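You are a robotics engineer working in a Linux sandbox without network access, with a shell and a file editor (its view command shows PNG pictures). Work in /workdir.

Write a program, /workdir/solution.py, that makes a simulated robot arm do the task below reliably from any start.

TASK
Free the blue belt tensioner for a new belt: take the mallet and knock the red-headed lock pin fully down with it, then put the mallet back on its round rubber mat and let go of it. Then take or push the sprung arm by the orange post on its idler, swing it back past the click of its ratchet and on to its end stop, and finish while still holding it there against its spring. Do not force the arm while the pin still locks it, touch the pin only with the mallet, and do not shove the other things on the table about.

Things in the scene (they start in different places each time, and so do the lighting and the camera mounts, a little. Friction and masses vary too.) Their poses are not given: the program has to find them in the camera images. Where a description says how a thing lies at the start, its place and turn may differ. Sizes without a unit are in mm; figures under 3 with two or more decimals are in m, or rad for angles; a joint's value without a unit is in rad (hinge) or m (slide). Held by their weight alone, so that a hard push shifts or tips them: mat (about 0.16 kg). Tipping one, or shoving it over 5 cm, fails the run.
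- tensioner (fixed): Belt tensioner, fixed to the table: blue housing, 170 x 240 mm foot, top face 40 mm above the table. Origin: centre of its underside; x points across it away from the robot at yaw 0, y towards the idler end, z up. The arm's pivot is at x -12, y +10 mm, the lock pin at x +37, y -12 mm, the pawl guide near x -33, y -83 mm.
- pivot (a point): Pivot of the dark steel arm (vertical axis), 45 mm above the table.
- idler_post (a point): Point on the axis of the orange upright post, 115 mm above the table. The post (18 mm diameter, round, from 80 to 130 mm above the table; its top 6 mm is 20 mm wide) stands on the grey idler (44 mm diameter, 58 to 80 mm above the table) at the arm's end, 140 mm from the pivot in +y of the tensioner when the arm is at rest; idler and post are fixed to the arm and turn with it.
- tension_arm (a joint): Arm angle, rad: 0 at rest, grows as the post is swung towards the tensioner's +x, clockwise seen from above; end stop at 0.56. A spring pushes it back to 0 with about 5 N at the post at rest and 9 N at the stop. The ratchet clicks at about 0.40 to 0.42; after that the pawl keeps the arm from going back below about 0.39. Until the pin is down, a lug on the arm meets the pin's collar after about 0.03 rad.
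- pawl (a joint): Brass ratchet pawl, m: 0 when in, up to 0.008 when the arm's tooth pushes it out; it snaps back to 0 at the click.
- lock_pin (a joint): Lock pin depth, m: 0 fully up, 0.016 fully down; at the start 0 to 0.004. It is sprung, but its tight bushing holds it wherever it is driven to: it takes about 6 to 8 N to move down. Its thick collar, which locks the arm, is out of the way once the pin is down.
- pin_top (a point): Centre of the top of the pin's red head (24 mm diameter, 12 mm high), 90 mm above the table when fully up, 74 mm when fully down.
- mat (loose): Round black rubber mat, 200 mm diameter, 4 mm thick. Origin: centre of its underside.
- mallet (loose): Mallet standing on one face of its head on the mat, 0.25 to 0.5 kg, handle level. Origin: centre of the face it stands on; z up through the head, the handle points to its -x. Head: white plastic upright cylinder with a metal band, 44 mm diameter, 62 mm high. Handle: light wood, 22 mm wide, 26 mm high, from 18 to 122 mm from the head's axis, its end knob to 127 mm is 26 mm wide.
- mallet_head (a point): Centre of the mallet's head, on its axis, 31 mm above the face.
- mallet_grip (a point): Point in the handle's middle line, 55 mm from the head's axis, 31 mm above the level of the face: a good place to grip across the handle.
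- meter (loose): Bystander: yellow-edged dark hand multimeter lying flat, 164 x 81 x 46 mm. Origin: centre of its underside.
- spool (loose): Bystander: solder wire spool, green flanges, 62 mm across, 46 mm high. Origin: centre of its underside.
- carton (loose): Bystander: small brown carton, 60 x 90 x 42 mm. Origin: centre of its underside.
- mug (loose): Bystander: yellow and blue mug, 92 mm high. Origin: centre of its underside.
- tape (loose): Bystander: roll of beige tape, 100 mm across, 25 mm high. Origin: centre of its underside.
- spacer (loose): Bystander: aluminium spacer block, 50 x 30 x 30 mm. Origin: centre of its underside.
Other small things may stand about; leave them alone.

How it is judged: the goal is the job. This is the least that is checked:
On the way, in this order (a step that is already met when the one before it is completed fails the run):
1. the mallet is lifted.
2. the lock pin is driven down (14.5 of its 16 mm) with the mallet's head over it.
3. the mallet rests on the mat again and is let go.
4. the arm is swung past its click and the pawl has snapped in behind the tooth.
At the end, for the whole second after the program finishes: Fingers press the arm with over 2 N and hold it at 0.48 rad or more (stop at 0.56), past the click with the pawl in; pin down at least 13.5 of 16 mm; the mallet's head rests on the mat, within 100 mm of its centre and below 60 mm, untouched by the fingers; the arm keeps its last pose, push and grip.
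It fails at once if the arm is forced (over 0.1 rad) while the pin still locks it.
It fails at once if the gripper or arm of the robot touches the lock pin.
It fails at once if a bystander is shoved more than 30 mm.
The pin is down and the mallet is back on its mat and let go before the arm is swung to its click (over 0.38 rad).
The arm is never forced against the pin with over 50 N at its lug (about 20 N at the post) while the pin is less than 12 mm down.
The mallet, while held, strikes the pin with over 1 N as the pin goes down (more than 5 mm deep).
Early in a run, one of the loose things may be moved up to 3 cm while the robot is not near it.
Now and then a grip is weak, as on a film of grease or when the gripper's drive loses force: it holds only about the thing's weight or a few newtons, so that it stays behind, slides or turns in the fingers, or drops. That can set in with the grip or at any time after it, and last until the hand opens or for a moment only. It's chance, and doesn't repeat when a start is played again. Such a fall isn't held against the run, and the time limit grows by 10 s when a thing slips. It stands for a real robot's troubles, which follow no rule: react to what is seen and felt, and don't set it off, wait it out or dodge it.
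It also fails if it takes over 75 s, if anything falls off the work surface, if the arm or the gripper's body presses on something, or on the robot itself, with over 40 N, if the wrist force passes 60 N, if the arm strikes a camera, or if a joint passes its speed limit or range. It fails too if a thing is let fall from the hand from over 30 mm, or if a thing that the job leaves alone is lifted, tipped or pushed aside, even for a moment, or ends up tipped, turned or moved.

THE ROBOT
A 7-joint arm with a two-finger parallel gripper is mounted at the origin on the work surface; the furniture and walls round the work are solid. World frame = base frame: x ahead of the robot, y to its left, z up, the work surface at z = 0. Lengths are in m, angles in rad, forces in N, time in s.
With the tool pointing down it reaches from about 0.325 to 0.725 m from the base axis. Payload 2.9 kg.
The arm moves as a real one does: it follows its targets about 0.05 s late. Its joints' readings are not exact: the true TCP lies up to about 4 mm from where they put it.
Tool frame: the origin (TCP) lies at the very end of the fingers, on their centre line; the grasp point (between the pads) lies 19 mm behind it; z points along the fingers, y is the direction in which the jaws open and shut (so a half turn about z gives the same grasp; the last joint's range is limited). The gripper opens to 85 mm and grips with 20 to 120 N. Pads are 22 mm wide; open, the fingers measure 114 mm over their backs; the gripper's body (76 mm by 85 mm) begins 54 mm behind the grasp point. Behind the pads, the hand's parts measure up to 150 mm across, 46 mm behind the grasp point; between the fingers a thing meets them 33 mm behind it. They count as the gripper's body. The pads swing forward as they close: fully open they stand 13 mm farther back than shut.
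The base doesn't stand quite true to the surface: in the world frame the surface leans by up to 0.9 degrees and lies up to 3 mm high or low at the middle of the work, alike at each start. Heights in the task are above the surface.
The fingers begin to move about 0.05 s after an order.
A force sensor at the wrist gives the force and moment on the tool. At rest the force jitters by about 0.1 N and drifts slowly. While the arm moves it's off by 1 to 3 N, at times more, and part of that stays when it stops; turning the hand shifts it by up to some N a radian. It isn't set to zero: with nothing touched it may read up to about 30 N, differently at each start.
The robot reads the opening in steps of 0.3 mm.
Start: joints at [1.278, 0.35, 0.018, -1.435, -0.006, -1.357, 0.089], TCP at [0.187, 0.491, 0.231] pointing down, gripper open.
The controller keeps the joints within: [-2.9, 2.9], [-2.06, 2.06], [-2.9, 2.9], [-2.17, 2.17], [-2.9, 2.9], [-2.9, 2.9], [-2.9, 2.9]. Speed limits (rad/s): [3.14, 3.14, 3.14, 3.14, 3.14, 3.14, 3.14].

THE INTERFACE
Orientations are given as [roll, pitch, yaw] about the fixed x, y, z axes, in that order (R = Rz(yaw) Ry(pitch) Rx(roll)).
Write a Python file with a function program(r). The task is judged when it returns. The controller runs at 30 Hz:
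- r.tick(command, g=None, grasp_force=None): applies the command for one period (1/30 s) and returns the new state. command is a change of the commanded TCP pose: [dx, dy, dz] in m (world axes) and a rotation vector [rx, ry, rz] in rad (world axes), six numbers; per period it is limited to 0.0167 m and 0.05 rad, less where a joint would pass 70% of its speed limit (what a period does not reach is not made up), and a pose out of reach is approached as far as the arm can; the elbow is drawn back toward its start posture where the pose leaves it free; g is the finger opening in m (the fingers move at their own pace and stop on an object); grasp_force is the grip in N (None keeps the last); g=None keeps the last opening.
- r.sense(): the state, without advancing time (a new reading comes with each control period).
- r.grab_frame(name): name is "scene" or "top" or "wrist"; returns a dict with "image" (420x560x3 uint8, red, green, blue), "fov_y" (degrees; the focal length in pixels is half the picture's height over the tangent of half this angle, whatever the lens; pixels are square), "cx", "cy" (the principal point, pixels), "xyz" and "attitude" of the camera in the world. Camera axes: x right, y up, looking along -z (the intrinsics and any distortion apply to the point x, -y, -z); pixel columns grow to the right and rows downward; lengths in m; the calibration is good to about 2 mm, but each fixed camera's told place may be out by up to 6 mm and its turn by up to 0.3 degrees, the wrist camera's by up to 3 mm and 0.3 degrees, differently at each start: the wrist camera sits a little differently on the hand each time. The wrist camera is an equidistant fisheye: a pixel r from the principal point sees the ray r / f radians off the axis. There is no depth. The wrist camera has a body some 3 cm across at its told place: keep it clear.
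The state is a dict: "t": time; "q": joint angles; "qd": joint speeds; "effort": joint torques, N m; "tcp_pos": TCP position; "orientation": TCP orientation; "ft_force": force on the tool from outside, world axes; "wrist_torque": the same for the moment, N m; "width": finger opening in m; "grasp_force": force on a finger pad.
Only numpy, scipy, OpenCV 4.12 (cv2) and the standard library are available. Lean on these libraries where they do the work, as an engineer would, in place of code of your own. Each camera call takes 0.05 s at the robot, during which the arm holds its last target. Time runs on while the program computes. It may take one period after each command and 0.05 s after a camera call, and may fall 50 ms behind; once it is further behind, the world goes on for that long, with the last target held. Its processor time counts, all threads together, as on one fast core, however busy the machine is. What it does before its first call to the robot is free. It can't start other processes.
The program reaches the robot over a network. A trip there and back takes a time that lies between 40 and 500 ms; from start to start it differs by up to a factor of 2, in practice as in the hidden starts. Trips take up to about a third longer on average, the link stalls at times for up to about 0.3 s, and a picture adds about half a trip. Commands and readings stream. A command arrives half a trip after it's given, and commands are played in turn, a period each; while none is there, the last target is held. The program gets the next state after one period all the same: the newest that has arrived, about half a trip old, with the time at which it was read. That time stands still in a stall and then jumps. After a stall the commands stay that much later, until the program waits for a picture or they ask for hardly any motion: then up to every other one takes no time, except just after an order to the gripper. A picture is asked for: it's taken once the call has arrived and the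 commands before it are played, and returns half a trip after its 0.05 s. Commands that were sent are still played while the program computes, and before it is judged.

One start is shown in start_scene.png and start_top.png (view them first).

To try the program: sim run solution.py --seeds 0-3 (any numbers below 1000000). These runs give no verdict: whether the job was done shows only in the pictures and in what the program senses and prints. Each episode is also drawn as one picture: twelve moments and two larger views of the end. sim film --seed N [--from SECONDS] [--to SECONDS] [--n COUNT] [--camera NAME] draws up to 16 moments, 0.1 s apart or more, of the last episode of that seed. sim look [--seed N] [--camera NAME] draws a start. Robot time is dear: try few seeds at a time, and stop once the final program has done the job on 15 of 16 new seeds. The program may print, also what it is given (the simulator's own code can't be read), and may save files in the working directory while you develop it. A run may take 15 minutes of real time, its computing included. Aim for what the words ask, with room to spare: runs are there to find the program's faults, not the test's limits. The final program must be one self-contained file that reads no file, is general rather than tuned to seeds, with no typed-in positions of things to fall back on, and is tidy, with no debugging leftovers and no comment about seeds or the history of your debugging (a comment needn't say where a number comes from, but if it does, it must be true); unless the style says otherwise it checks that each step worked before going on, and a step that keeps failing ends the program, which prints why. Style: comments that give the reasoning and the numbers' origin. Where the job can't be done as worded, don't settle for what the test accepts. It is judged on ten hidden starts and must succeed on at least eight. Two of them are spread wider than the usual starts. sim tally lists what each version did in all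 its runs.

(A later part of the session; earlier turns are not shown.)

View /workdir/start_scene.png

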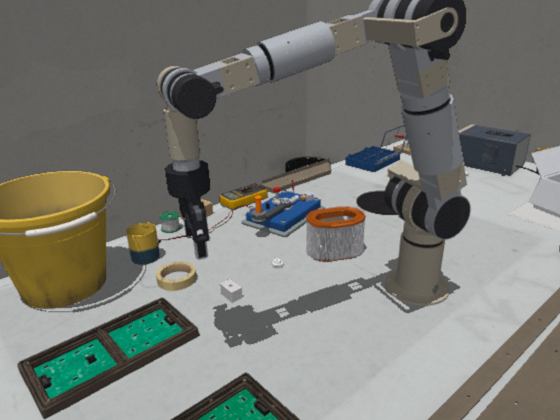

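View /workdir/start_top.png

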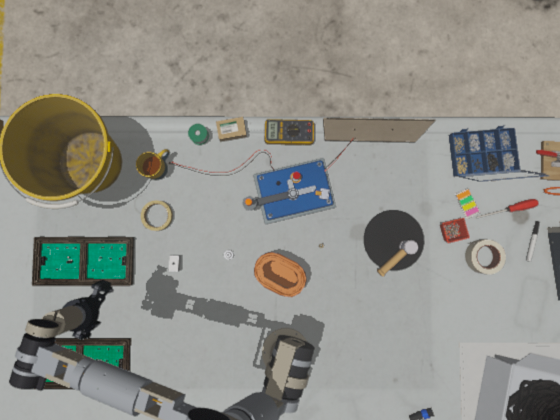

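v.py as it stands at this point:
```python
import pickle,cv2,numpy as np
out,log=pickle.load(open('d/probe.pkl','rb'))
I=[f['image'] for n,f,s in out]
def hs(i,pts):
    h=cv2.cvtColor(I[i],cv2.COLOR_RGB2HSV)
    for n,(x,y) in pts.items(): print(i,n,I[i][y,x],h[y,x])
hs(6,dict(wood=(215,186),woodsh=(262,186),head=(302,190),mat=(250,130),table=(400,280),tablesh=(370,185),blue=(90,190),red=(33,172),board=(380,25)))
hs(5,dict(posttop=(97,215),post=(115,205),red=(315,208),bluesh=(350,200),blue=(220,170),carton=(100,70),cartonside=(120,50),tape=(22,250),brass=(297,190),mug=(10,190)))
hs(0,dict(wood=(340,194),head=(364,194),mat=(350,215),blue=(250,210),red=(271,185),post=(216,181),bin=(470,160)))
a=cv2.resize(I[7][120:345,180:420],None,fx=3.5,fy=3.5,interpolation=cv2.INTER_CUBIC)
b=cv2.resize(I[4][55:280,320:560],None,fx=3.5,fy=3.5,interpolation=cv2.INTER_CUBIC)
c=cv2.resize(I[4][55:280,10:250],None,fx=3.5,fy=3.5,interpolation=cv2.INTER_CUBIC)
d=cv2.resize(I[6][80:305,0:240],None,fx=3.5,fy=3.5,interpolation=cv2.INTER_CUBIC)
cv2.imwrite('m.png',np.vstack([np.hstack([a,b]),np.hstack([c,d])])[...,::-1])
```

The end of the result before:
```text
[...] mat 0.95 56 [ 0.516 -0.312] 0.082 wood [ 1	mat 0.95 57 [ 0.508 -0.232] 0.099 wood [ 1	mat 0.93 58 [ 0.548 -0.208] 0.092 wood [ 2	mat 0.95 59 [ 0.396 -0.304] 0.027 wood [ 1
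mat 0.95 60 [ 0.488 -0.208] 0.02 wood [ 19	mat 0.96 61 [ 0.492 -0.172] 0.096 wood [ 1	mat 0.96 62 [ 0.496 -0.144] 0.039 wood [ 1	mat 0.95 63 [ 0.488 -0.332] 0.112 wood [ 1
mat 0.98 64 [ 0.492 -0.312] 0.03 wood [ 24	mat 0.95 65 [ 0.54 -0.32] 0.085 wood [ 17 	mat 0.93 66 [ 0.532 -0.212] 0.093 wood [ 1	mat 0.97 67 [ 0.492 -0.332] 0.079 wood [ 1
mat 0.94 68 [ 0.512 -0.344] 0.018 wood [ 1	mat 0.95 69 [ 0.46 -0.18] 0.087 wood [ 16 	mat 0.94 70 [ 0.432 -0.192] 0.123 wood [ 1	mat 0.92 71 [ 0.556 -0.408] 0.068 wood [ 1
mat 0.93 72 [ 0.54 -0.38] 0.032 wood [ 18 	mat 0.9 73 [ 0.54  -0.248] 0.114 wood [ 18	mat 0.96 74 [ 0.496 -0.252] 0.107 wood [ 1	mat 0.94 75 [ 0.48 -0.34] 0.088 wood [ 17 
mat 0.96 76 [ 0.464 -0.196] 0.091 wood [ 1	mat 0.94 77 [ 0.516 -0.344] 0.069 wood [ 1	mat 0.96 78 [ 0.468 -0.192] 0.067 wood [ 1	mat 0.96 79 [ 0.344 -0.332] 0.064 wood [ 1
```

```bash
cd /workdir; cat > b_task.py <<'E'


# ---- Moving -------------------------------------------------------------------
TRAVEL_Z = 0.19     # fingertips 60 mm over the post, the tallest thing in the work
REACH = 0.725


def attitude(yaw, pitch=0.0):
    """The hand pointing down, its x axis along yaw and dipped by pitch."""
    return Rotation.from_euler("xyz", [np.pi, pitch, yaw])


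def hand_yaw(line, point):
    """Of the two yaws along a line, the one that keeps the last joint near the
    middle of its range, where the hand's x axis points away from the base."""
    return bearing(point) + wrap(line - bearing(point), np.pi)


def ease(duration):
    """Share of a move done after each period; starts and ends at rest."""
    n = max(int(np.ceil(duration * RATE)), 2)
    return (1 - np.cos(np.pi * np.arange(1, n + 1) / n)) / 2


class Robot:
    """Keeps the commanded pose, since the controller takes only changes to it."""

    def __init__(self, r):
        self.r = r
        self.state = r.sense()
        self.pos = np.array(self.state["tcp_pos"])
        self.rot = Rotation.from_euler("xyz", self.state["orientation"])
        _, self.pitch, self.yaw = self.state["orientation"]

    def command(self, pos, yaw, pitch):
        rot = attitude(yaw, pitch)
        self.state = self.r.tick(np.r_[pos - self.pos, (rot * self.rot.inv()).as_rotvec()])
        self.pos, self.rot, self.yaw, self.pitch = np.array(pos), rot, yaw, pitch
        return self.state

    def move(self, pos, yaw=None, pitch=None, speed=0.35, accel=1.0):
        """Straight move with the given peak speed and acceleration; returns the
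        states read on the way. The defaults, and 1.3 rad/s for turns, stay under
        the controller's caps (0.5 m/s, 1.5 rad/s), past which motion is lost."""
        start = np.r_[self.pos, self.yaw, self.pitch]
        way = np.r_[pos, self.yaw if yaw is None else yaw,
                    self.pitch if pitch is None else pitch] - start
        length, angle = np.linalg.norm(way[:3]), np.linalg.norm(way[3:])
        duration = np.pi / 2 * max(length / speed, np.sqrt(2 * length / accel), angle / 1.3)
        return [self.command(p[:3], p[3], p[4]) for p in start + np.outer(ease(duration), way)]

    def wait(self, duration):
        return [self.command(self.pos, self.yaw, self.pitch) for _ in range(round(duration * RATE))]

    def look(self, camera="wrist", settle=0.2):
        """A picture is taken only once all earlier commands have been played, so
        this also brings the readings up to date, whatever the network's delay."""
        self.wait(settle)
        frame = self.r.grab_frame(camera)
        self.wait(1 / RATE)
        return View(frame, fisheye=camera == "wrist")

    def arrive(self, pos, yaw=None, pitch=None):
        """Move through free air, make up for motion that the controller dropped,
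        and return the wrist picture from there."""
        for _ in range(2):
            self.move(pos, yaw, pitch)
            yaw, pitch = self.yaw, self.pitch
            view = self.look()
            rot = Rotation.from_euler("xyz", self.state["orientation"])
            # Just after a move the arm still sways by a few millimetres.
            if (np.linalg.norm(self.state["tcp_pos"] - self.pos) < 0.006
                    and (rot * self.rot.inv()).magnitude() < 0.03):
                break
            view = self.look(settle=0.4)
            DBG("resync", self.pos, self.state["tcp_pos"], self.state["q"])
            self.pos = np.array(self.state["tcp_pos"])
            self.rot = Rotation.from_euler("xyz", self.state["orientation"])
            self.pitch = self.state["orientation"][1]
            self.yaw += wrap(self.state["orientation"][2] - self.yaw)
        return view

    def force(self):
        """Wrist force at rest, averaged against the jitter."""
        return np.mean([state["ft_force"] for state in self.wait(0.1)], axis=0)

    def fingers(self, opening, force=None):
        self.state = self.r.tick(np.zeros(6), g=opening, grasp_force=force)

    def await_fingers(self):
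        """Wait until the fingers have stopped; returns the wrist picture."""
        self.look(settle=0.25)
        for _ in range(8):
            width = self.state["width"]
            view = self.look(settle=0.07)
            if abs(self.state["width"] - width) < 0.0005:   # one step of the reading
                break
        return view

    def rise(self):
        """Straight up to travel height."""
        self.move(at_height(self.pos, max(self.pos[2], TRAVEL_Z)))


# ---- The job ------------------------------------------------------------------
GRIP_FROM_HEAD = 0.052
GRIP_FORCE = 120        # the most there is: the head's weight twists the pads
GRIP_OPENING = 0.056    # 17 mm to spare on each side of the handle
CARRY_FACE_Z = 0.135


class Slip(Exception):
    """The mallet is no longer held as it was taken."""


class Job:
    def __init__(self, r):
        self.robot = Robot(r)
        self.pin = self.post = None     # centres of their tops
        self.mat = None
        self.pin_is_down = False

    def run(self):
        top = self.survey()
        self.measure_tensioner(self.post, self.pin)
        mallet = self.find_mallet(top, self.mat)
        for _ in range(5):
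            near = self.use_mallet(*mallet)
            mallet = self.find_mallet(self.robot.arrive(at_height(near, TRAVEL_Z), pitch=0), near)
            if self.pin_is_down and self.rests_on_mat(mallet[0]):
                self.measure_tensioner(self.pin, self.post)
                return self.swing_arm()
        raise Failure("five goes with the mallet did not leave the pin down and it on its mat")

    def survey(self):
        for _ in range(3):
            top = self.robot.look("top", settle=0)
            tensioner, self.mat = spot_tensioner(top), spot_mat(top, (0, 0), REACH)
            if tensioner is not None and self.mat is not None:
                self.pin, self.post = tensioner
                return top
        raise Failure("the top camera does not show both the tensioner and the mat")

    def tensioner_yaw(self):
        return wrap(bearing(self.post - self.pin) - bearing(POST_XY - PIN_XY))

    def measure_tensioner(self, first, second):
        yaw = self.tensioner_yaw()
        for back in (0.05, 0.02, 0.08):
            stations = [(first + share * (second - first))[:2] - turn(yaw) @ [back, 0]
                        for share in (0.1, 0.9)]
            views = [self.robot.arrive(at_height(s, TRAVEL_Z), yaw, 0) for s in stations]
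            pin, pin_misfit = fit_shape(views, RED, lambda p: p + PIN_SHAPE, self.pin)
            post, post_misfit = fit_shape(views, ORANGE, lambda p: p + POST_SHAPE, self.post)
            stretch = np.linalg.norm((post - pin)[:2]) - np.linalg.norm(POST_XY - PIN_XY)
            DBG("tens", pin, post, pin_misfit, post_misfit, stretch, "rel", post[2] - pin[2])
            if max(pin_misfit, post_misfit) < 2.0 and abs(stretch) < 0.008:
                self.pin, self.post = pin, post
                return
            first, second = second, first
        raise Failure("the wrist camera can't make out the pin and the post")

    def find_mallet(self, view, near):
        robot = self.robot
        for middle, along in spot_handles(view, near)[:1]:
            yaw = hand_yaw(along, middle)
            centre = middle * min(1, (REACH - 0.07) / np.linalg.norm(middle))
            stations = sorted((centre + turn(yaw) @ [0, side] for side in (-0.05, 0.05)),
                              key=lambda s: np.linalg.norm(s - robot.pos[:2]))
            views = [robot.arrive(at_height(s, TRAVEL_Z - 0.02), yaw, 0) for s in stations]
            mallet = fit_mallet(views, middle, along)
            mat = spot_mat(views[1], self.mat, 0.05)
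            self.mat = self.mat if mat is None else mat
            DBG("mallet", mallet, self.mat)
            if mallet is not None:
                return mallet
        raise Failure("the mallet can't be found")

    def rests_on_mat(self, head):
        return np.linalg.norm(head[:2] - self.mat) < MAT_RADIUS - HEAD_RADIUS and head[2] < 0.05

    def use_mallet(self, head, axis):
        self.pick_up(head, axis)
        if not self.pin_is_down:
            self.knock_pin()
        self.put_back()
        return self.mat

    def pick_up(self, head, axis):
        robot = self.robot
        grip = head - GRIP_FROM_HEAD * axis
        yaw = hand_yaw(bearing(axis), grip)
        tcp = grip - PAD_DEPTH * UP
        robot.fingers(GRIP_OPENING)
        robot.arrive(tcp + 0.07 * UP, yaw, 0)
        robot.move(tcp, speed=0.15)
        robot.look()
        self.empty = robot.force()
        robot.fingers(0, GRIP_FORCE)
        view = robot.await_fingers()
        spot = tuple(view.project(grip + HANDLE_HEIGHT / 2 * UP)[0])
        wood = [o for o in view.blobs(WOOD) if cv2.pointPolygonTest(o, spot, False) > 0]
        self.held = extent(wood[len(wood) // 2])
        self.to_face = at_height(head, grip[2] - HEAD_HALF) - robot.state["tcp_pos"]
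        DBG("grasp", robot.state["width"], robot.state["grasp_force"], robot.force() - self.empty, self.to_face)
        robot.move(tcp + 0.02 * UP)
        self.check_grip()
        robot.move(at_height(tcp, CARRY_FACE_Z - self.to_face[2]))

    def check_grip(self):
        robot = self.robot
        seen = robot.look().blob_like(WOOD, self.held)
        DBG("grip", robot.state["t"], robot.state["width"], robot.state["grasp_force"], robot.force() - self.empty, None if seen is None else np.abs(seen - self.held).mean())

    def knock_pin(self):
        robot = self.robot
        touch = self.pin - self.to_face
        robot.arrive(at_height(touch, robot.pos[2]))
        robot.move(touch + 0.015 * UP)
        for depth in np.r_[0.007, np.arange(0.012, 0.026, 0.002)]:
            self.check_grip()
            free = robot.force()
            robot.move(touch - depth * UP, accel=1.5)
            robot.look(settle=0.1)
            push = robot.force() - free
            DBG("blow", depth, touch[2] - robot.state["tcp_pos"][2], push)
            robot.move(touch + (0.02 - depth) * UP)
            if push[2] > 14:
                break
        self.pin_is_down = True
        self.check_grip()
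        robot.move(at_height(touch, CARRY_FACE_Z - self.to_face[2]))

    def put_back(self):
        robot = self.robot
        tcp = at_height(self.mat - 0.5 * self.to_face[:2], MAT_TOP + HEAD_HALF - PAD_DEPTH)
        robot.move(at_height(tcp, robot.pos[2]))
        robot.move(tcp + 0.008 * UP)
        self.check_grip()
        free = robot.force()
        for _ in range(10):
            robot.move(robot.pos - 0.002 * UP)
            robot.look(settle=0.1)
            push = robot.force() - free
            DBG("down", robot.pos[2], push)
            if push[2] > 2:
                break
        robot.fingers(GRIP_OPENING)
        robot.await_fingers()
        robot.rise()

    def swing_arm(self):
        robot = self.robot
        yaw = self.tensioner_yaw()
        pivot = self.post[:2] - turn(yaw) @ [0, ARM_LENGTH]
        z = self.post[2] - 0.026
        opening = 0.044
        lead = opening / 2 - POST_LIP_RADIUS

        def pose(angle):
            return at_height(pivot + turn(yaw - angle) @ [lead, ARM_LENGTH], z), yaw - angle + np.pi / 2, 0

        robot.fingers(opening, 60)
        robot.arrive(at_height(self.post, self.post[2] + 0.025), pose(0)[1])
        robot.move(at_height(self.post, z), speed=0.1)
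        robot.look()
        free = robot.force()
        robot.move(*pose(0), speed=0.05)
        angle = 0
        for goal in np.r_[0.02, 0.04, 0.06, 0.08, 0.3, 0.5, np.arange(0.515, 0.65, 0.015)]:
            for share in ease(0.15 + 3 * (goal - angle)):
                robot.command(*pose(angle + share * (goal - angle)))
            angle = goal
            robot.look(settle=0.1)
            f = turn(yaw - angle).T @ (free - robot.force())[:2]
            DBG("swing", angle, f, robot.state["width"], robot.state["grasp_force"], turn(yaw - angle).T @ (robot.state["tcp_pos"] - robot.pos)[:2])
            if f[0] > 18:
                break


def program(r):
    try:
        Job(r).run()
    except Failure as failure:
        print("Stopped:", failure)
E
cat > harness.py <<'E'
import pickle, time, numpy as np
np.set_printoptions(precision=4,suppress=True,linewidth=170,legacy='1.25')
def DBG(*a): print(*[round(float(x),4) if isinstance(x,(float,np.floating)) else x for x in a])
class Rec:
    def __init__(s,r): s.r=r; s.log=[]; s.frames=[]
    def sense(s): return s.r.sense()
    def tick(s,c,g=None,grasp_force=None):
        st=s.r.tick(c,g=g,grasp_force=grasp_force); s.log.append((np.array(c),g,st)); return st
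    def grab_frame(s,n):
        f=s.r.grab_frame(n); s.frames.append((n,f,s.r.sense())); return f
_program=program
def program(r):
    rec=Rec(r)
    try: _program(rec)
    finally:
        name='d/run_%d.pkl'%(int(abs(rec.frames[0][1]['cx'])*1e4)%100000)
        print(name); pickle.dump((rec.frames,rec.log),open(name,'wb'))
E
cat a_vision.py b_task.py harness.py > dev.py; sim run dev.py --seeds 0-1
```

```text
seed 0: stopped at 9.93 s: joint 7 passed its speed limit (9.93 s)
  peaks (forces smoothed over 0.04 s; joint_speed as a share of its limit): {'wrist_N': 5.43, 'joint_speed': 1.9}
  printed:
    mat 0.95
    tens [0.5491 0.0677 0.0896] [0.555  0.2371 0.1336] 0.5133 0.5859 0.0003 rel 0.0439
    hyp [ 0.5237 -0.1464  0.0382 -0.002  -1.5986] 0 0.76 0.97
    hyp [ 0.5237 -0.1467  0.0402  0.0303 -1.5982] 1.6 0.74 0.19
    hyp [ 0.5237 -0.1472  0.0373 -0.0325  1.5393] 0 0.93 0.51
    hyp [ 0.5237 -0.1476  0.0389 -0.0924  1.541 ] 1.6 1.05 0.54
    mat 0.85
    mallet (array([ 0.5216, -0.2209,  0.0383]), array([-0.0278, -0.9996,  0.002 ])) [ 0.508 -0.18 ]
    d/run_72338.pkl
seed 1: ran (64.22 s, 0.07 s of it while the program computed)
  peaks (forces smoothed over 0.04 s; joint_speed as a share of its limit): {'wrist_N': 21.22, 'joint_speed': 0.44}
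  printed:
    mat 0.97
    tens [0.5589 0.1676 0.0949] [0.5027 0.3281 0.1325] 1.2436 0.5278 0.0008 rel 0.0376
    hyp [ 0.4163 -0.1582  0.039   0.0031 -0.7019] 0 0.71 1.0
    hyp [ 0.4164 -0.1583  0.041   0.0307 -0.7002] 1.6 1.0 0.22
    hyp [ 0.4169 -0.1584  0.0372 -0.0456  2.4456] 0 0.95 0.27
    hyp [ 0.4167 -0.1591  0.041  -0.0122  2.428 ] 1.6 1.07 0.23
    mat 0.92
    mallet (array([ 0.4732, -0.2063,  0.0387]), array([ 0.7636, -0.6456, -0.0031])) [ 0.432 -0.224]
    grasp 0.0207 116.058 [-0.1349 -0.021  -3.8181] [ 0.0362 -0.0321 -0.0118]
    grip 11.1333 0.0207 116.0463 [ 0.1476  0.0404 -3.7383] 0.0231
    grip 15.1 0.0207 116.2069 [-0.2239 -0.0441 -3.5394] 0.0392
    blow 0.007 0.0065 [0.0622 0.1317 2.8261]
    grip 16.9167 0.0207 116.2426 [-0.3114 -0.0906 -3.7545] 0.0392
    blow 0.012 0.0105 [0.5037 0.3462 6.0486]
    grip 18.8083 0.0207 116.4254 [ 0.0894 -0.1814 -3.7746] 0.0392
    blow 0.014 0.0119 [-0.7657  0.2635  6.2477]
    grip 20.6 0.0207 116.4393 [-0.0536 -0.2091 -3.6243] 0.0392
    blow 0.016 0.0137 [-0.9582  0.5251  6.2927]
    grip 22.4167 0.0207 116.4644 [-0.2046  0.0651 -3.575 ] 0.0392
    blow 0.018 0.0158 [-0.4973  0.3252  6.7164]
    grip 24.2083 0.0207 116.5154 [-0.1841  0.0986 -3.5503] 0.0392
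    blow 0.02 0.0182 [-0.1599  1.0099  6.9123]
    grip 26.025 0.0207 116.4915 [ 0.2295 -0.1573 -3.8038] 0.0392
    blow 0.022 0.0205 [-0.3335  0.8225  7.4407]
    grip 27.9167 0.0207 116.4965 [-0.0738  0.095  -3.7357] 0.0392
    blow 0.024 0.0208 [-1.6123 -0.3166 10.5669]
    grip 29.675 0.0207 116.499 [-0.2074  0.0481 -3.7629] 0.0392
    grip 33.4667 0.0207 116.5046 [-0.1566  0.102  -3.552 ] 0.0328
    down 0.022 [ 0.1076 -0.0691 -0.2224]
    down 0.02 [ 0.0461  0.0132 -0.1725]
    down 0.018 [-2.1715  1.998  10.3929]
    hyp [ 0.4013 -0.1908  0.0395 -0.0117 -0.7419] 0 0.74 1.0
    hyp [ 0.4016 -0.191   0.0414  0.0236 -0.7407] 1.6 0.74 0.12
    hyp [ 0.4022 -0.1914  0.0382 -0.0483  2.4054] 0 0.89 0.44
    hyp [ 0.4025 -0.1916  0.0398 -0.1232  2.4094] 1.6 0.93 0.21
    mat 0.88
    mallet (array([ 0.4562, -0.2411,  0.0404]), array([ 0.7371, -0.6757,  0.0117])) [ 0.432 -0.228]
    resync [0.4584 0.3099 0.19  ] [0.4617 0.3087 0.1903] [ 0.5399  0.4187  0.1841 -1.4429 -0.0786 -1.2884  0.6926]
    tens [0.559  0.1674 0.0797] [0.503  0.3281 0.1328] 1.1308 0.5715 0.0009 rel 0.053
    swing 0.02 [5.1101 1.417 ] 0.044 2.4749 [-0.0005 -0.0009]
    swing 0.04 [5.4474 1.8217] 0.044 2.5572 [ 0.0008 -0.0007]
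    swing 0.06 [5.4776 2.0479] 0.044 2.6211 [ 0.0007 -0.0007]
    swing 0.08 [5.7498 2.2908] 0.044 2.6854 [ 0.0007 -0.0007]
    swing 0.3 [7.5877 6.5614] 0.044 3.4697 [-0.0014 -0.0002]
    swing 0.5 [8.394  7.0695] 0.044 3.8914 [-0.0025  0.0002]
    swing 0.515 [8.5206 7.2878] 0.044 3.9181 [-0.0028  0.0002]
    swing 0.53 [8.5925 8.1257] 0.044 3.9205 [-0.0033  0.0002]
    swing 0.545 [8.7563 8.0194] 0.044 3.961 [-0.0035  0.0002]
    swing 0.56 [8.8231 8.441 ] 0.044 3.9984 [-0.0035  0.0003]
    swing 0.575 [8.7189 8.716 ] 0.044 4.0434 [-0.0037  0.0003]
    swing 0.59 [8.6313 8.8985] 0.044 4.0681 [-0.004   0.0004]
    swing 0.605 [8.9625 9.3861] 0.044 4.1151 [-0.0041  0.0004]
    swing 0.62 [11.0352 10.1731] 0.044 5.161 [-0.0055  0.0002]
    swing 0.635 [13.5562 12.2996] 0.044 6.5269 [-0.0074  0.0001]
    swing 0.65 [16.088  14.5553] 0.044 7.9315 [-0.0093 -0.0001]
    d/run_72338.pkl
seed 0 drawn, picture: /workdir/pics/film_3_0.png
seed 1 drawn, picture: /workdir/pics/film_3_1.png
2 run
```

```bash
cd /workdir; sed -i "s/rec.frames\[0\]\[1\]\['cx'\])\*1e4/rec.frames[0][1]['xyz'][0])*1e7/" harness.py; sim film --seed 0 --from 8.6 --to 9.95 --n 12
```

View /workdir/pics/film_3_1.png

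View /workdir/pics/film_3_0.png

```text
picture: /workdir/pics/part_0_0.png
```

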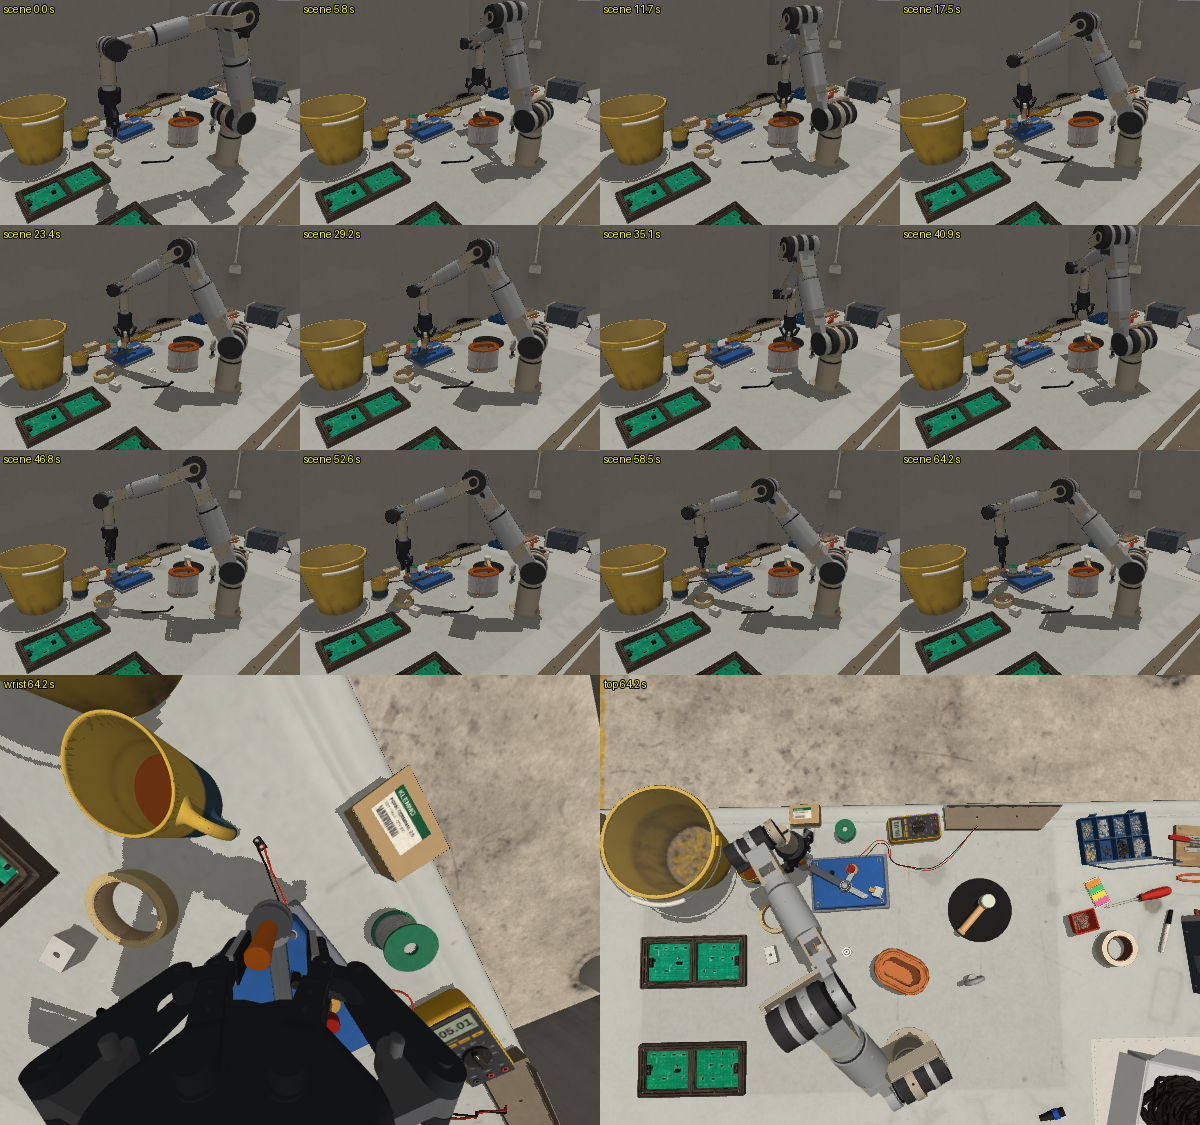

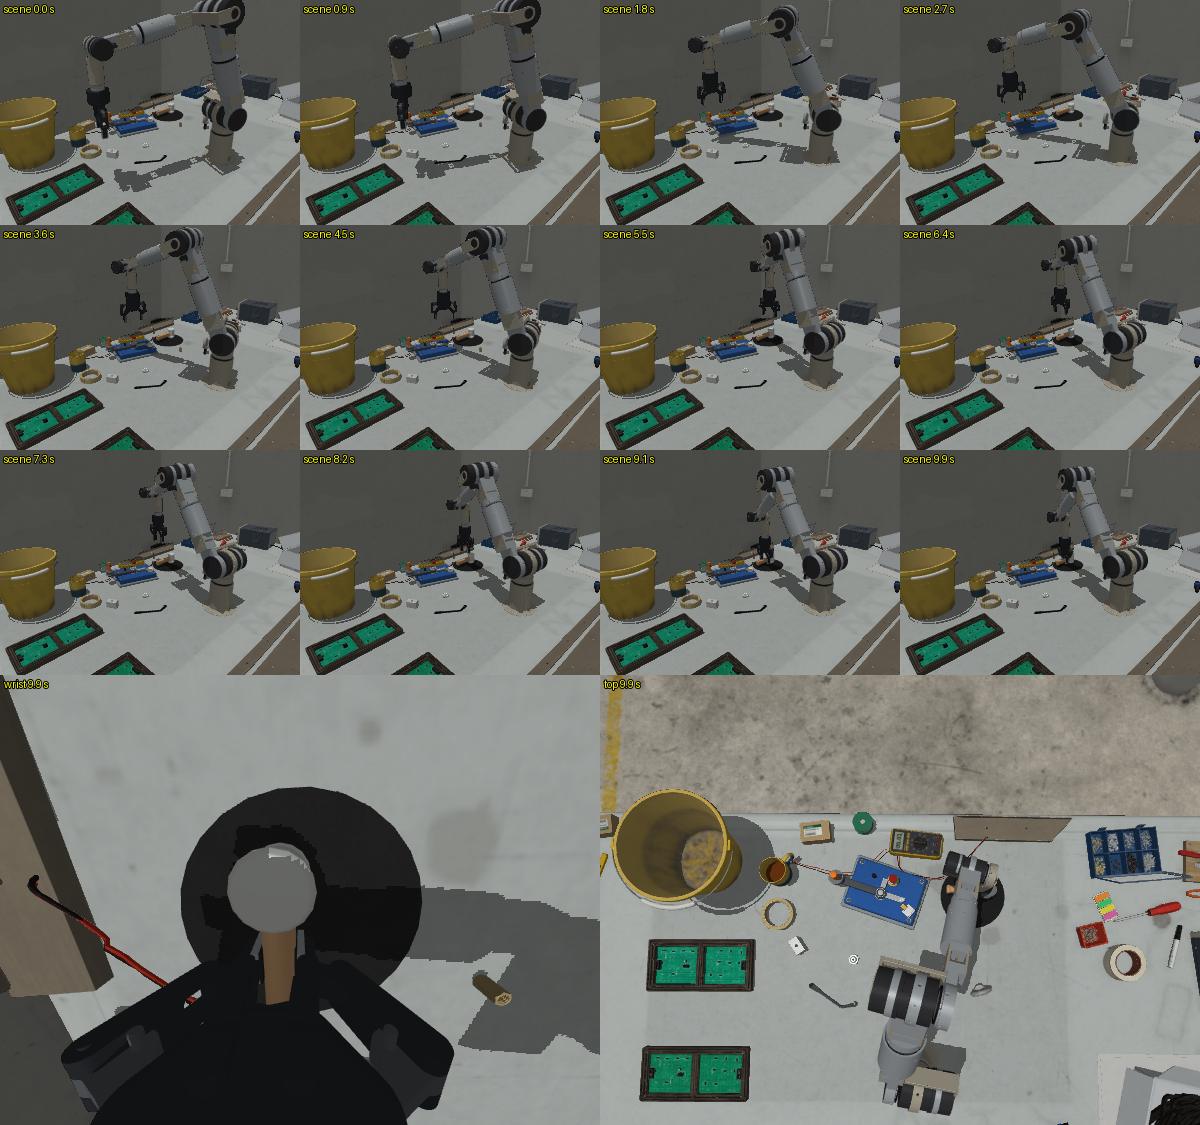

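```bash
cd /workdir; cat > t3.py <<'E'
DBG=print
exec(open('a_vision.py').read())
import pickle,sys
np.set_printoptions(precision=4,suppress=True,linewidth=160)
F,L=pickle.load(open('d/run_72338.pkl','rb'))
for c,g,s in L:
    if 9.1<s['t']<10.3: print(s['t'],g,round(s['width'],4),round(s['grasp_force'],1),s['qd'][4:],s['ft_force'],s['wrist_torque'])
z=0
for c,g,s in L:
    z+=c[2]
    if 15.1<s['t']<16.3 or 27.9<s['t']<29.2: print(s['t'],round(z+L[0][2]['tcp_pos'][2],4),s['tcp_pos'],s['ft_force'])
V=[View(f,n=='wrist') for n,f,s in F]
T=[s['t'] for n,f,s in F];print(np.round(T,1))
ims=[]
k=[i for i,t in enumerate(T) if 41.5<t<46]
for i in [1,2,3,4]+k[:1]+[9]:
    im=V[i].image.copy()
    for col,cc in ((RED,(0,255,0)),(ORANGE,(255,0,255)),(WOOD,(0,255,255))):
        for o in V[i].blobs(col): im[o[:,1],o[:,0]]=cc
    ims.append(im[...,::-1])
cv2.imwrite('m.png',np.vstack([np.hstack(ims[:3]),np.hstack(ims[3:])]))
E
python3 t3.py
```

View /workdir/m.png

```text
9.125 None 0.0561 0.0 [0.0008 0.0003 0.0006] [ -3.6057 -13.146   -6.9618] [ 0.0144  0.0769 -0.178 ]
9.1583 None 0.0561 0.0 [ 0.002  -0.0001  0.0019] [ -3.2834 -13.3709  -6.7961] [ 0.0163  0.0726 -0.1744]
9.2083 None 0.0561 0.0 [0.0012 0.0006 0.0012] [ -3.4987 -13.4278  -6.8218] [ 0.0183  0.071  -0.1666]
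9.25 None 0.0561 0.0 [ 0.0009  0.0006 -0.0011] [ -3.0821 -13.1545  -6.8892] [ 0.0197  0.0738 -0.1674]
9.275 0 0.0561 0.0 [-0.0052  0.0014  0.0049] [ -3.4075 -13.3478  -6.8966] [ 0.0092  0.0573 -0.1724]
9.3083 None 0.0561 0.0 [-0.0318  0.001   0.0127] [ -3.3175 -13.2326  -6.8249] [ 0.0098  0.0712 -0.1752]
9.3333 None 0.0561 0.0 [-0.0202 -0.0009  0.0095] [ -3.2347 -13.1708  -6.789 ] [ 0.0211  0.083  -0.1712]
9.3667 None 0.0561 0.0 [-0.0189  0.0003  0.0089] [ -3.2392 -13.4288  -6.7373] [ 0.0114  0.0717 -0.1626]
9.4167 None 0.0561 0.0 [-0.0229  0.0136  0.0147] [ -3.3062 -13.2041  -6.8402] [ 0.0221  0.0781 -0.1696]
9.45 None 0.0561 0.0 [-0.0221  0.0018  0.017 ] [ -3.349  -13.397   -6.7372] [ 0.0284  0.076  -0.1799]
9.4833 None 0.0537 0.0 [-0.0212  0.0028  0.0165] [ -3.2799 -13.1461  -6.6812] [ 0.0169  0.0732 -0.1665]
9.5 None 0.0513 0.0 [-0.022   0.0031  0.0157] [ -3.2365 -13.2161  -7.0272] [ 0.0127  0.0612 -0.1545]
9.5333 None 0.0466 0.0 [-0.0222  0.0019  0.0149] [ -3.5303 -13.3463  -7.0363] [ 0.039   0.07   -0.1489]
9.85 None 0.0207 116.1 [ 0.0046  0.0151 -0.0285] [ -4.5683 -13.6949  -9.0101] [-0.0056  0.2773 -0.2034]
9.8917 None 0.0207 116.0 [ 0.0058  0.0115 -0.0174] [ -3.4403 -13.4431 -10.1636] [ 0.0882  0.1889 -0.1847]
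9.925 None 0.0207 116.0 [ 0.0005  0.0043 -0.0121] [ -3.7092 -13.0913 -10.5501] [ 0.1247  0.1683 -0.1702]
10.2 None 0.0207 116.1 [-0.0031  0.0012 -0.0002] [ -3.2916 -13.5322 -10.3056] [ 0.113   0.197  -0.1609]
10.225 None 0.0207 116.1 [-0.0023 -0.0027 -0.0003] [ -3.3595 -13.36   -10.552 ] [ 0.1146  0.1975 -0.1646]
10.275 None 0.0207 116.1 [-0.0016  0.0003 -0.0049] [ -3.4072 -13.3681 -10.8075] [ 0.1139  0.1928 -0.1724]
15.125 0.1218 [0.5269 0.198  0.1222] [ -3.607  -13.4678 -10.3855]
15.1583 0.1218 [0.5269 0.198  0.1223] [ -3.2852 -13.1893 -10.2698]
15.1917 0.1218 [0.5269 0.198  0.1222] [ -3.6438 -13.4283 -10.47  ]
15.225 0.1218 [0.5267 0.1979 0.1221] [ -3.6423 -13.248  -10.4995]
15.2583 0.1218 [0.5266 0.1977 0.122 ] [ -3.3805 -13.2328 -10.9936]
15.3 0.1218 [0.5265 0.1978 0.1221] [ -3.8063 -13.2138 -10.8055]
15.3333 0.1212 [0.5265 0.1978 0.1221] [ -3.3611 -13.2528 -10.693 ]
15.3667 0.1193 [0.5264 0.1977 0.122 ] [ -3.4603 -13.554  -10.4857]
15.375 0.1163 [0.5264 0.1977 0.1221] [ -3.4818 -13.5046 -10.7396]
15.4083 0.1128 [0.5264 0.1977 0.1221] [ -3.3088 -13.3456 -10.6041]
15.4667 0.1089 [0.5263 0.1977 0.1221] [ -3.3125 -13.4412 -10.5812]
15.4833 0.1053 [0.5263 0.1977 0.1221] [ -3.6463 -13.4964 -10.4535]
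15.5083 0.1024 [0.5265 0.1978 0.122 ] [ -3.9475 -13.2974  -9.953 ]
15.5333 0.1005 [0.5269 0.1979 0.1215] [ -3.2243 -12.9867  -9.336 ]
15.5333 0.0998 [0.5269 0.1979 0.1215] [ -3.2243 -12.9867  -9.336 ]
15.625 0.0998 [0.5271 0.1981 0.114 ] [ -3.6728 -13.2204 -10.1483]
15.6667 0.0998 [0.5266 0.198  0.1089] [ -3.4804 -12.9725 -11.3491]
15.7 0.0998 [0.5259 0.1978 0.1054] [ -4.149  -13.8076 -13.0219]
16.025 0.0998 [0.5268 0.1979 0.1003] [ -3.6472 -13.064   -7.8555]
16.05 0.0998 [0.5268 0.1979 0.1003] [ -3.5324 -13.02    -7.86  ]
16.0833 0.0998 [0.5268 0.1979 0.1003] [ -3.461  -13.1987  -7.9464]
16.1167 0.0998 [0.5268 0.1979 0.1003] [ -3.649  -13.0808  -8.014 ]
16.1583 0.1003 [0.5268 0.1979 0.1003] [ -3.5085 -13.2283  -8.0708]
16.1917 0.1018 [0.5267 0.1978 0.1003] [ -3.3361 -13.1845  -7.9075]
16.225 0.104 [0.5267 0.1978 0.1003] [ -3.8242 -13.0444  -7.8128]
16.25 0.1068 [0.5267 0.1978 0.1003] [ -3.3924 -13.1295  -8.152 ]
16.275 0.1098 [0.5267 0.1978 0.1003] [ -3.4878 -13.0878  -7.765 ]
27.9167 0.1048 [0.5259 0.1972 0.1038] [ -3.5806 -13.0512 -10.6865]
27.95 0.1048 [0.5261 0.1972 0.104 ] [ -3.49   -13.2338 -10.8257]
28.0 0.1048 [0.5262 0.1972 0.1043] [ -3.4149 -13.313  -10.4121]
28.0333 0.1048 [0.5262 0.1973 0.1044] [ -3.1806 -13.1214 -10.4763]
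28.0667 0.1048 [0.5263 0.1973 0.1045] [ -3.2903 -13.236  -10.4664]
28.1 0.1048 [0.5264 0.1973 0.1046] [ -3.055  -13.2505 -10.3936]
28.1333 0.1048 [0.5264 0.1974 0.1047] [ -3.1042 -13.2755 -10.5757]
28.1667 0.1042 [0.5264 0.1974 0.1048] [ -3.2795 -13.0408 -10.6282]
28.2 0.1023 [0.5265 0.1974 0.1048] [ -3.2273 -13.0142 -10.6113]
28.2333 0.0993 [0.5265 0.1974 0.1049] [ -3.0927 -13.2953 -10.7472]
28.2667 0.0958 [0.5265 0.1974 0.1049] [ -3.2426 -13.2952 -10.5209]
28.3 0.0919 [0.5265 0.1974 0.105 ] [ -3.1022 -13.1127 -10.6369]
28.3333 0.0883 [0.5265 0.1974 0.105 ] [ -2.977  -13.5098 -10.7959]
28.35 0.0854 [0.5265 0.1974 0.1049] [ -3.1363 -13.2207 -10.6331]
28.35 0.0835 [0.5265 0.1974 0.1049] [ -3.1363 -13.2207 -10.6331]
28.4333 0.0828 [0.5293 0.1986 0.1045] [ -3.0654 -13.7549  -8.6877]
28.4667 0.0828 [0.5309 0.1995 0.1023] [ -2.2564 -13.1653  -7.9945]
28.5 0.0828 [0.531  0.1997 0.0989] [ -1.9755 -12.3095 -10.1846]
28.5333 0.0828 [0.5301 0.1993 0.0955] [ -2.8608 -13.4778  -9.4529]
28.8 0.0828 [0.528  0.1985 0.086 ] [ -4.4528 -13.4893  -1.737 ]
28.825 0.0828 [0.5281 0.1985 0.086 ] [ -4.5672 -13.4388  -0.6087]
28.875 0.0828 [0.5281 0.1986 0.0859] [ -4.8959 -13.5368   0.2706]
28.9083 0.0828 [0.5281 0.1986 0.0859] [ -4.8233 -13.7361   0.6029]
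28.9333 0.0833 [0.5281 0.1986 0.0859] [ -4.5479 -13.6449   0.6875]
28.9833 0.0848 [0.5281 0.1986 0.0859] [ -4.6271 -13.68     0.6194]
29.0167 0.087 [0.5281 0.1986 0.0859] [ -4.6697 -13.7413   0.6081]
29.05 0.0898 [0.5281 0.1986 0.0859] [ -4.6165 -13.7618   0.5111]
29.0833 0.0928 [0.5281 0.1986 0.0859] [ -4.5877 -13.8396   0.791 ]
29.1167 0.0959 [0.5281 0.1986 0.0859] [ -4.7119 -13.6302   0.6357]
29.1417 0.0987 [0.5281 0.1986 0.0859] [ -4.8037 -13.8003   0.61  ]
29.175 0.1009 [0.528  0.1986 0.0859] [ -3.5709 -13.4447  -0.3706]
[ 0.2  2.2  3.5  5.4  6.6  7.9  9.1  9.8 10.2 11.1 14.2 15.  16.  16.9 17.8 18.8 19.7 20.6 21.5 22.4 23.3 24.2 25.1 26.  27.  27.9 28.8 29.7 33.4 34.1 34.7
 35.4 36.1 36.4 38.2 39.5 40.8 42.9 44.2 44.9 45.6 48.  49.5 50.6 51.3 52.1 52.9 54.2 55.5 56.2 56.9 57.6 58.2 59.  59.8 60.4 61.1 61.9 62.6]
```

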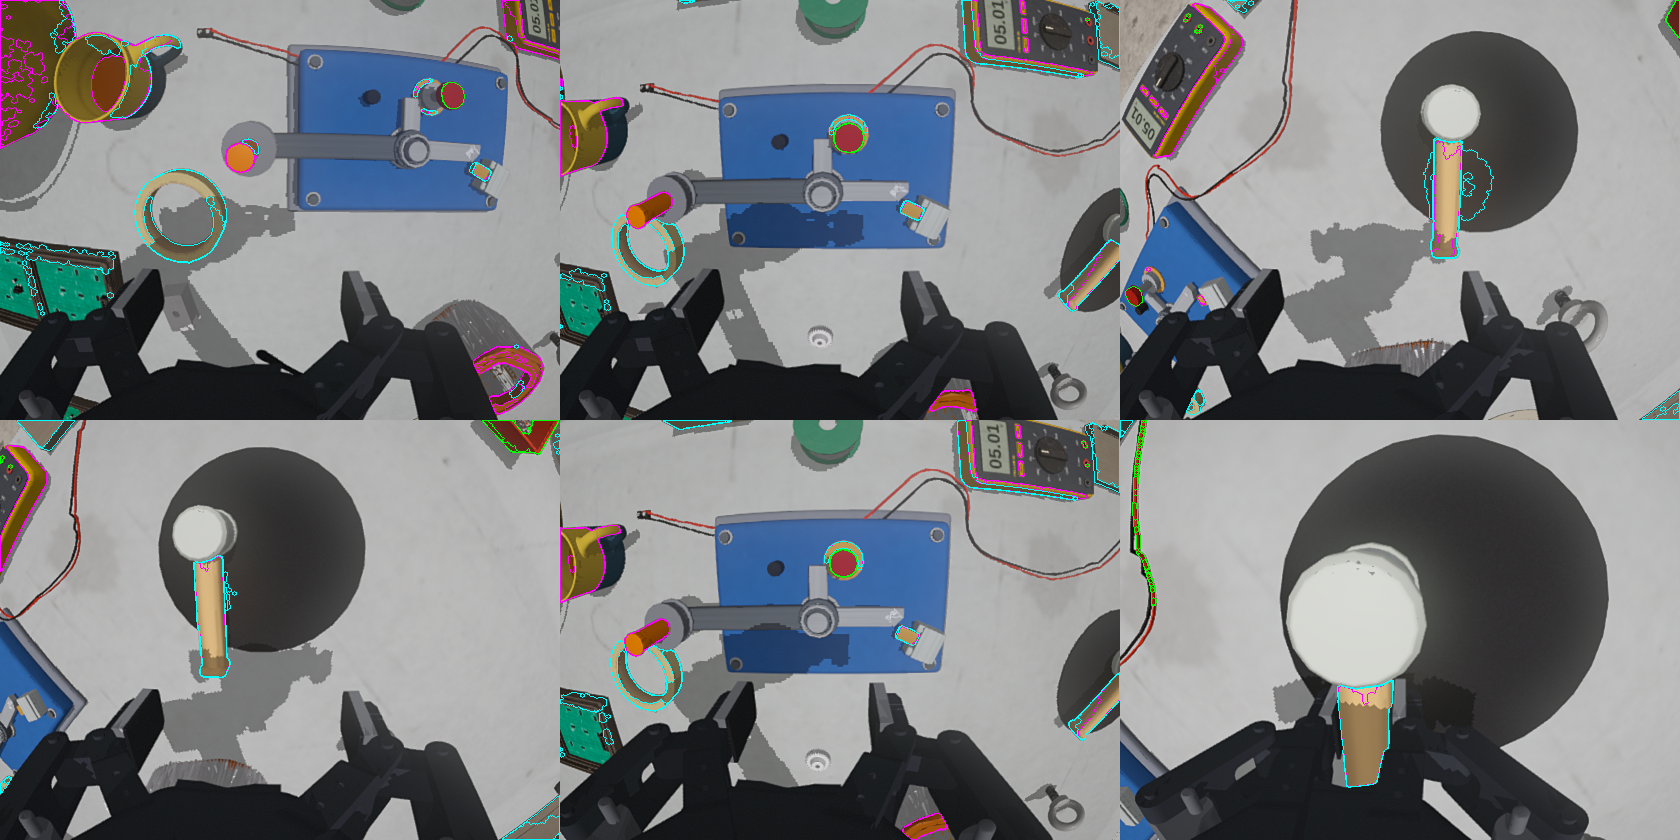

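```bash
cd /workdir; cat > t4.py <<'E'
DBG=print
exec(open('a_vision.py').read())
import pickle,sys
np.set_printoptions(precision=4,suppress=True,linewidth=160)
F,L=pickle.load(open('d/run_72338.pkl','rb'))
P,_=pickle.load(open('d/probe.pkl','rb'))
V=[View(f,n=='wrist') for n,f,s in F];W=[View(f,n=='wrist') for n,f,s in P]
rows=[]
for vs,col,sh,g in (([V[1],V[2]],RED,PIN_SHAPE,[.559,.1676,.09]),([V[37],V[40]],RED,PIN_SHAPE,[.559,.1676,.075]),([W[4],W[6]],RED,PIN_SHAPE,[.55,.067,.09]),([V[1],V[2]],ORANGE,POST_SHAPE,[.5027,.328,.13])):
    p,m=fit_shape(vs,col,lambda p:p+sh,np.array(g));print(p,m)
    for v in vs:
        u=v.project(p+sh);c=np.round(u.mean(0)).astype(int)-35
        im=cv2.resize(v.image[c[1]:c[1]+70,max(c[0],0):c[0]+70],(420,420),interpolation=cv2.INTER_NEAREST)
        cv2.polylines(im,[cv2.convexHull(np.int32((u-c+.5)*6))],True,(0,255,0));rows.append(im[...,::-1])
cv2.imwrite('m.png',np.vstack([np.hstack(rows[:4]),np.hstack(rows[4:])]))
print(cv2.cvtColor(V[1].image,cv2.COLOR_RGB2HSV)[96,432:448])
E
python3 t4.py
```

View /workdir/m.png

```text
[0.5589 0.1676 0.0949] 1.243593249266309
[0.559  0.1674 0.0797] 1.1308008702807797
[0.5506 0.0668 0.0898] 0.5779535612290219
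[0.5027 0.3281 0.1325] 0.5278071542349125
[[113  36  85]
 [115  33  85]
 [108  39  85]
 [123  28  82]
 [167 102  75]
 [167 107  74]
 [167 109  75]
 [167 105  73]
 [166 105  75]
 [173 140 100]
 [177 172 150]
 [177 175 153]
 [177 172 153]
 [177 171 152]
 [177 172 151]
 [177 172 151]]
```

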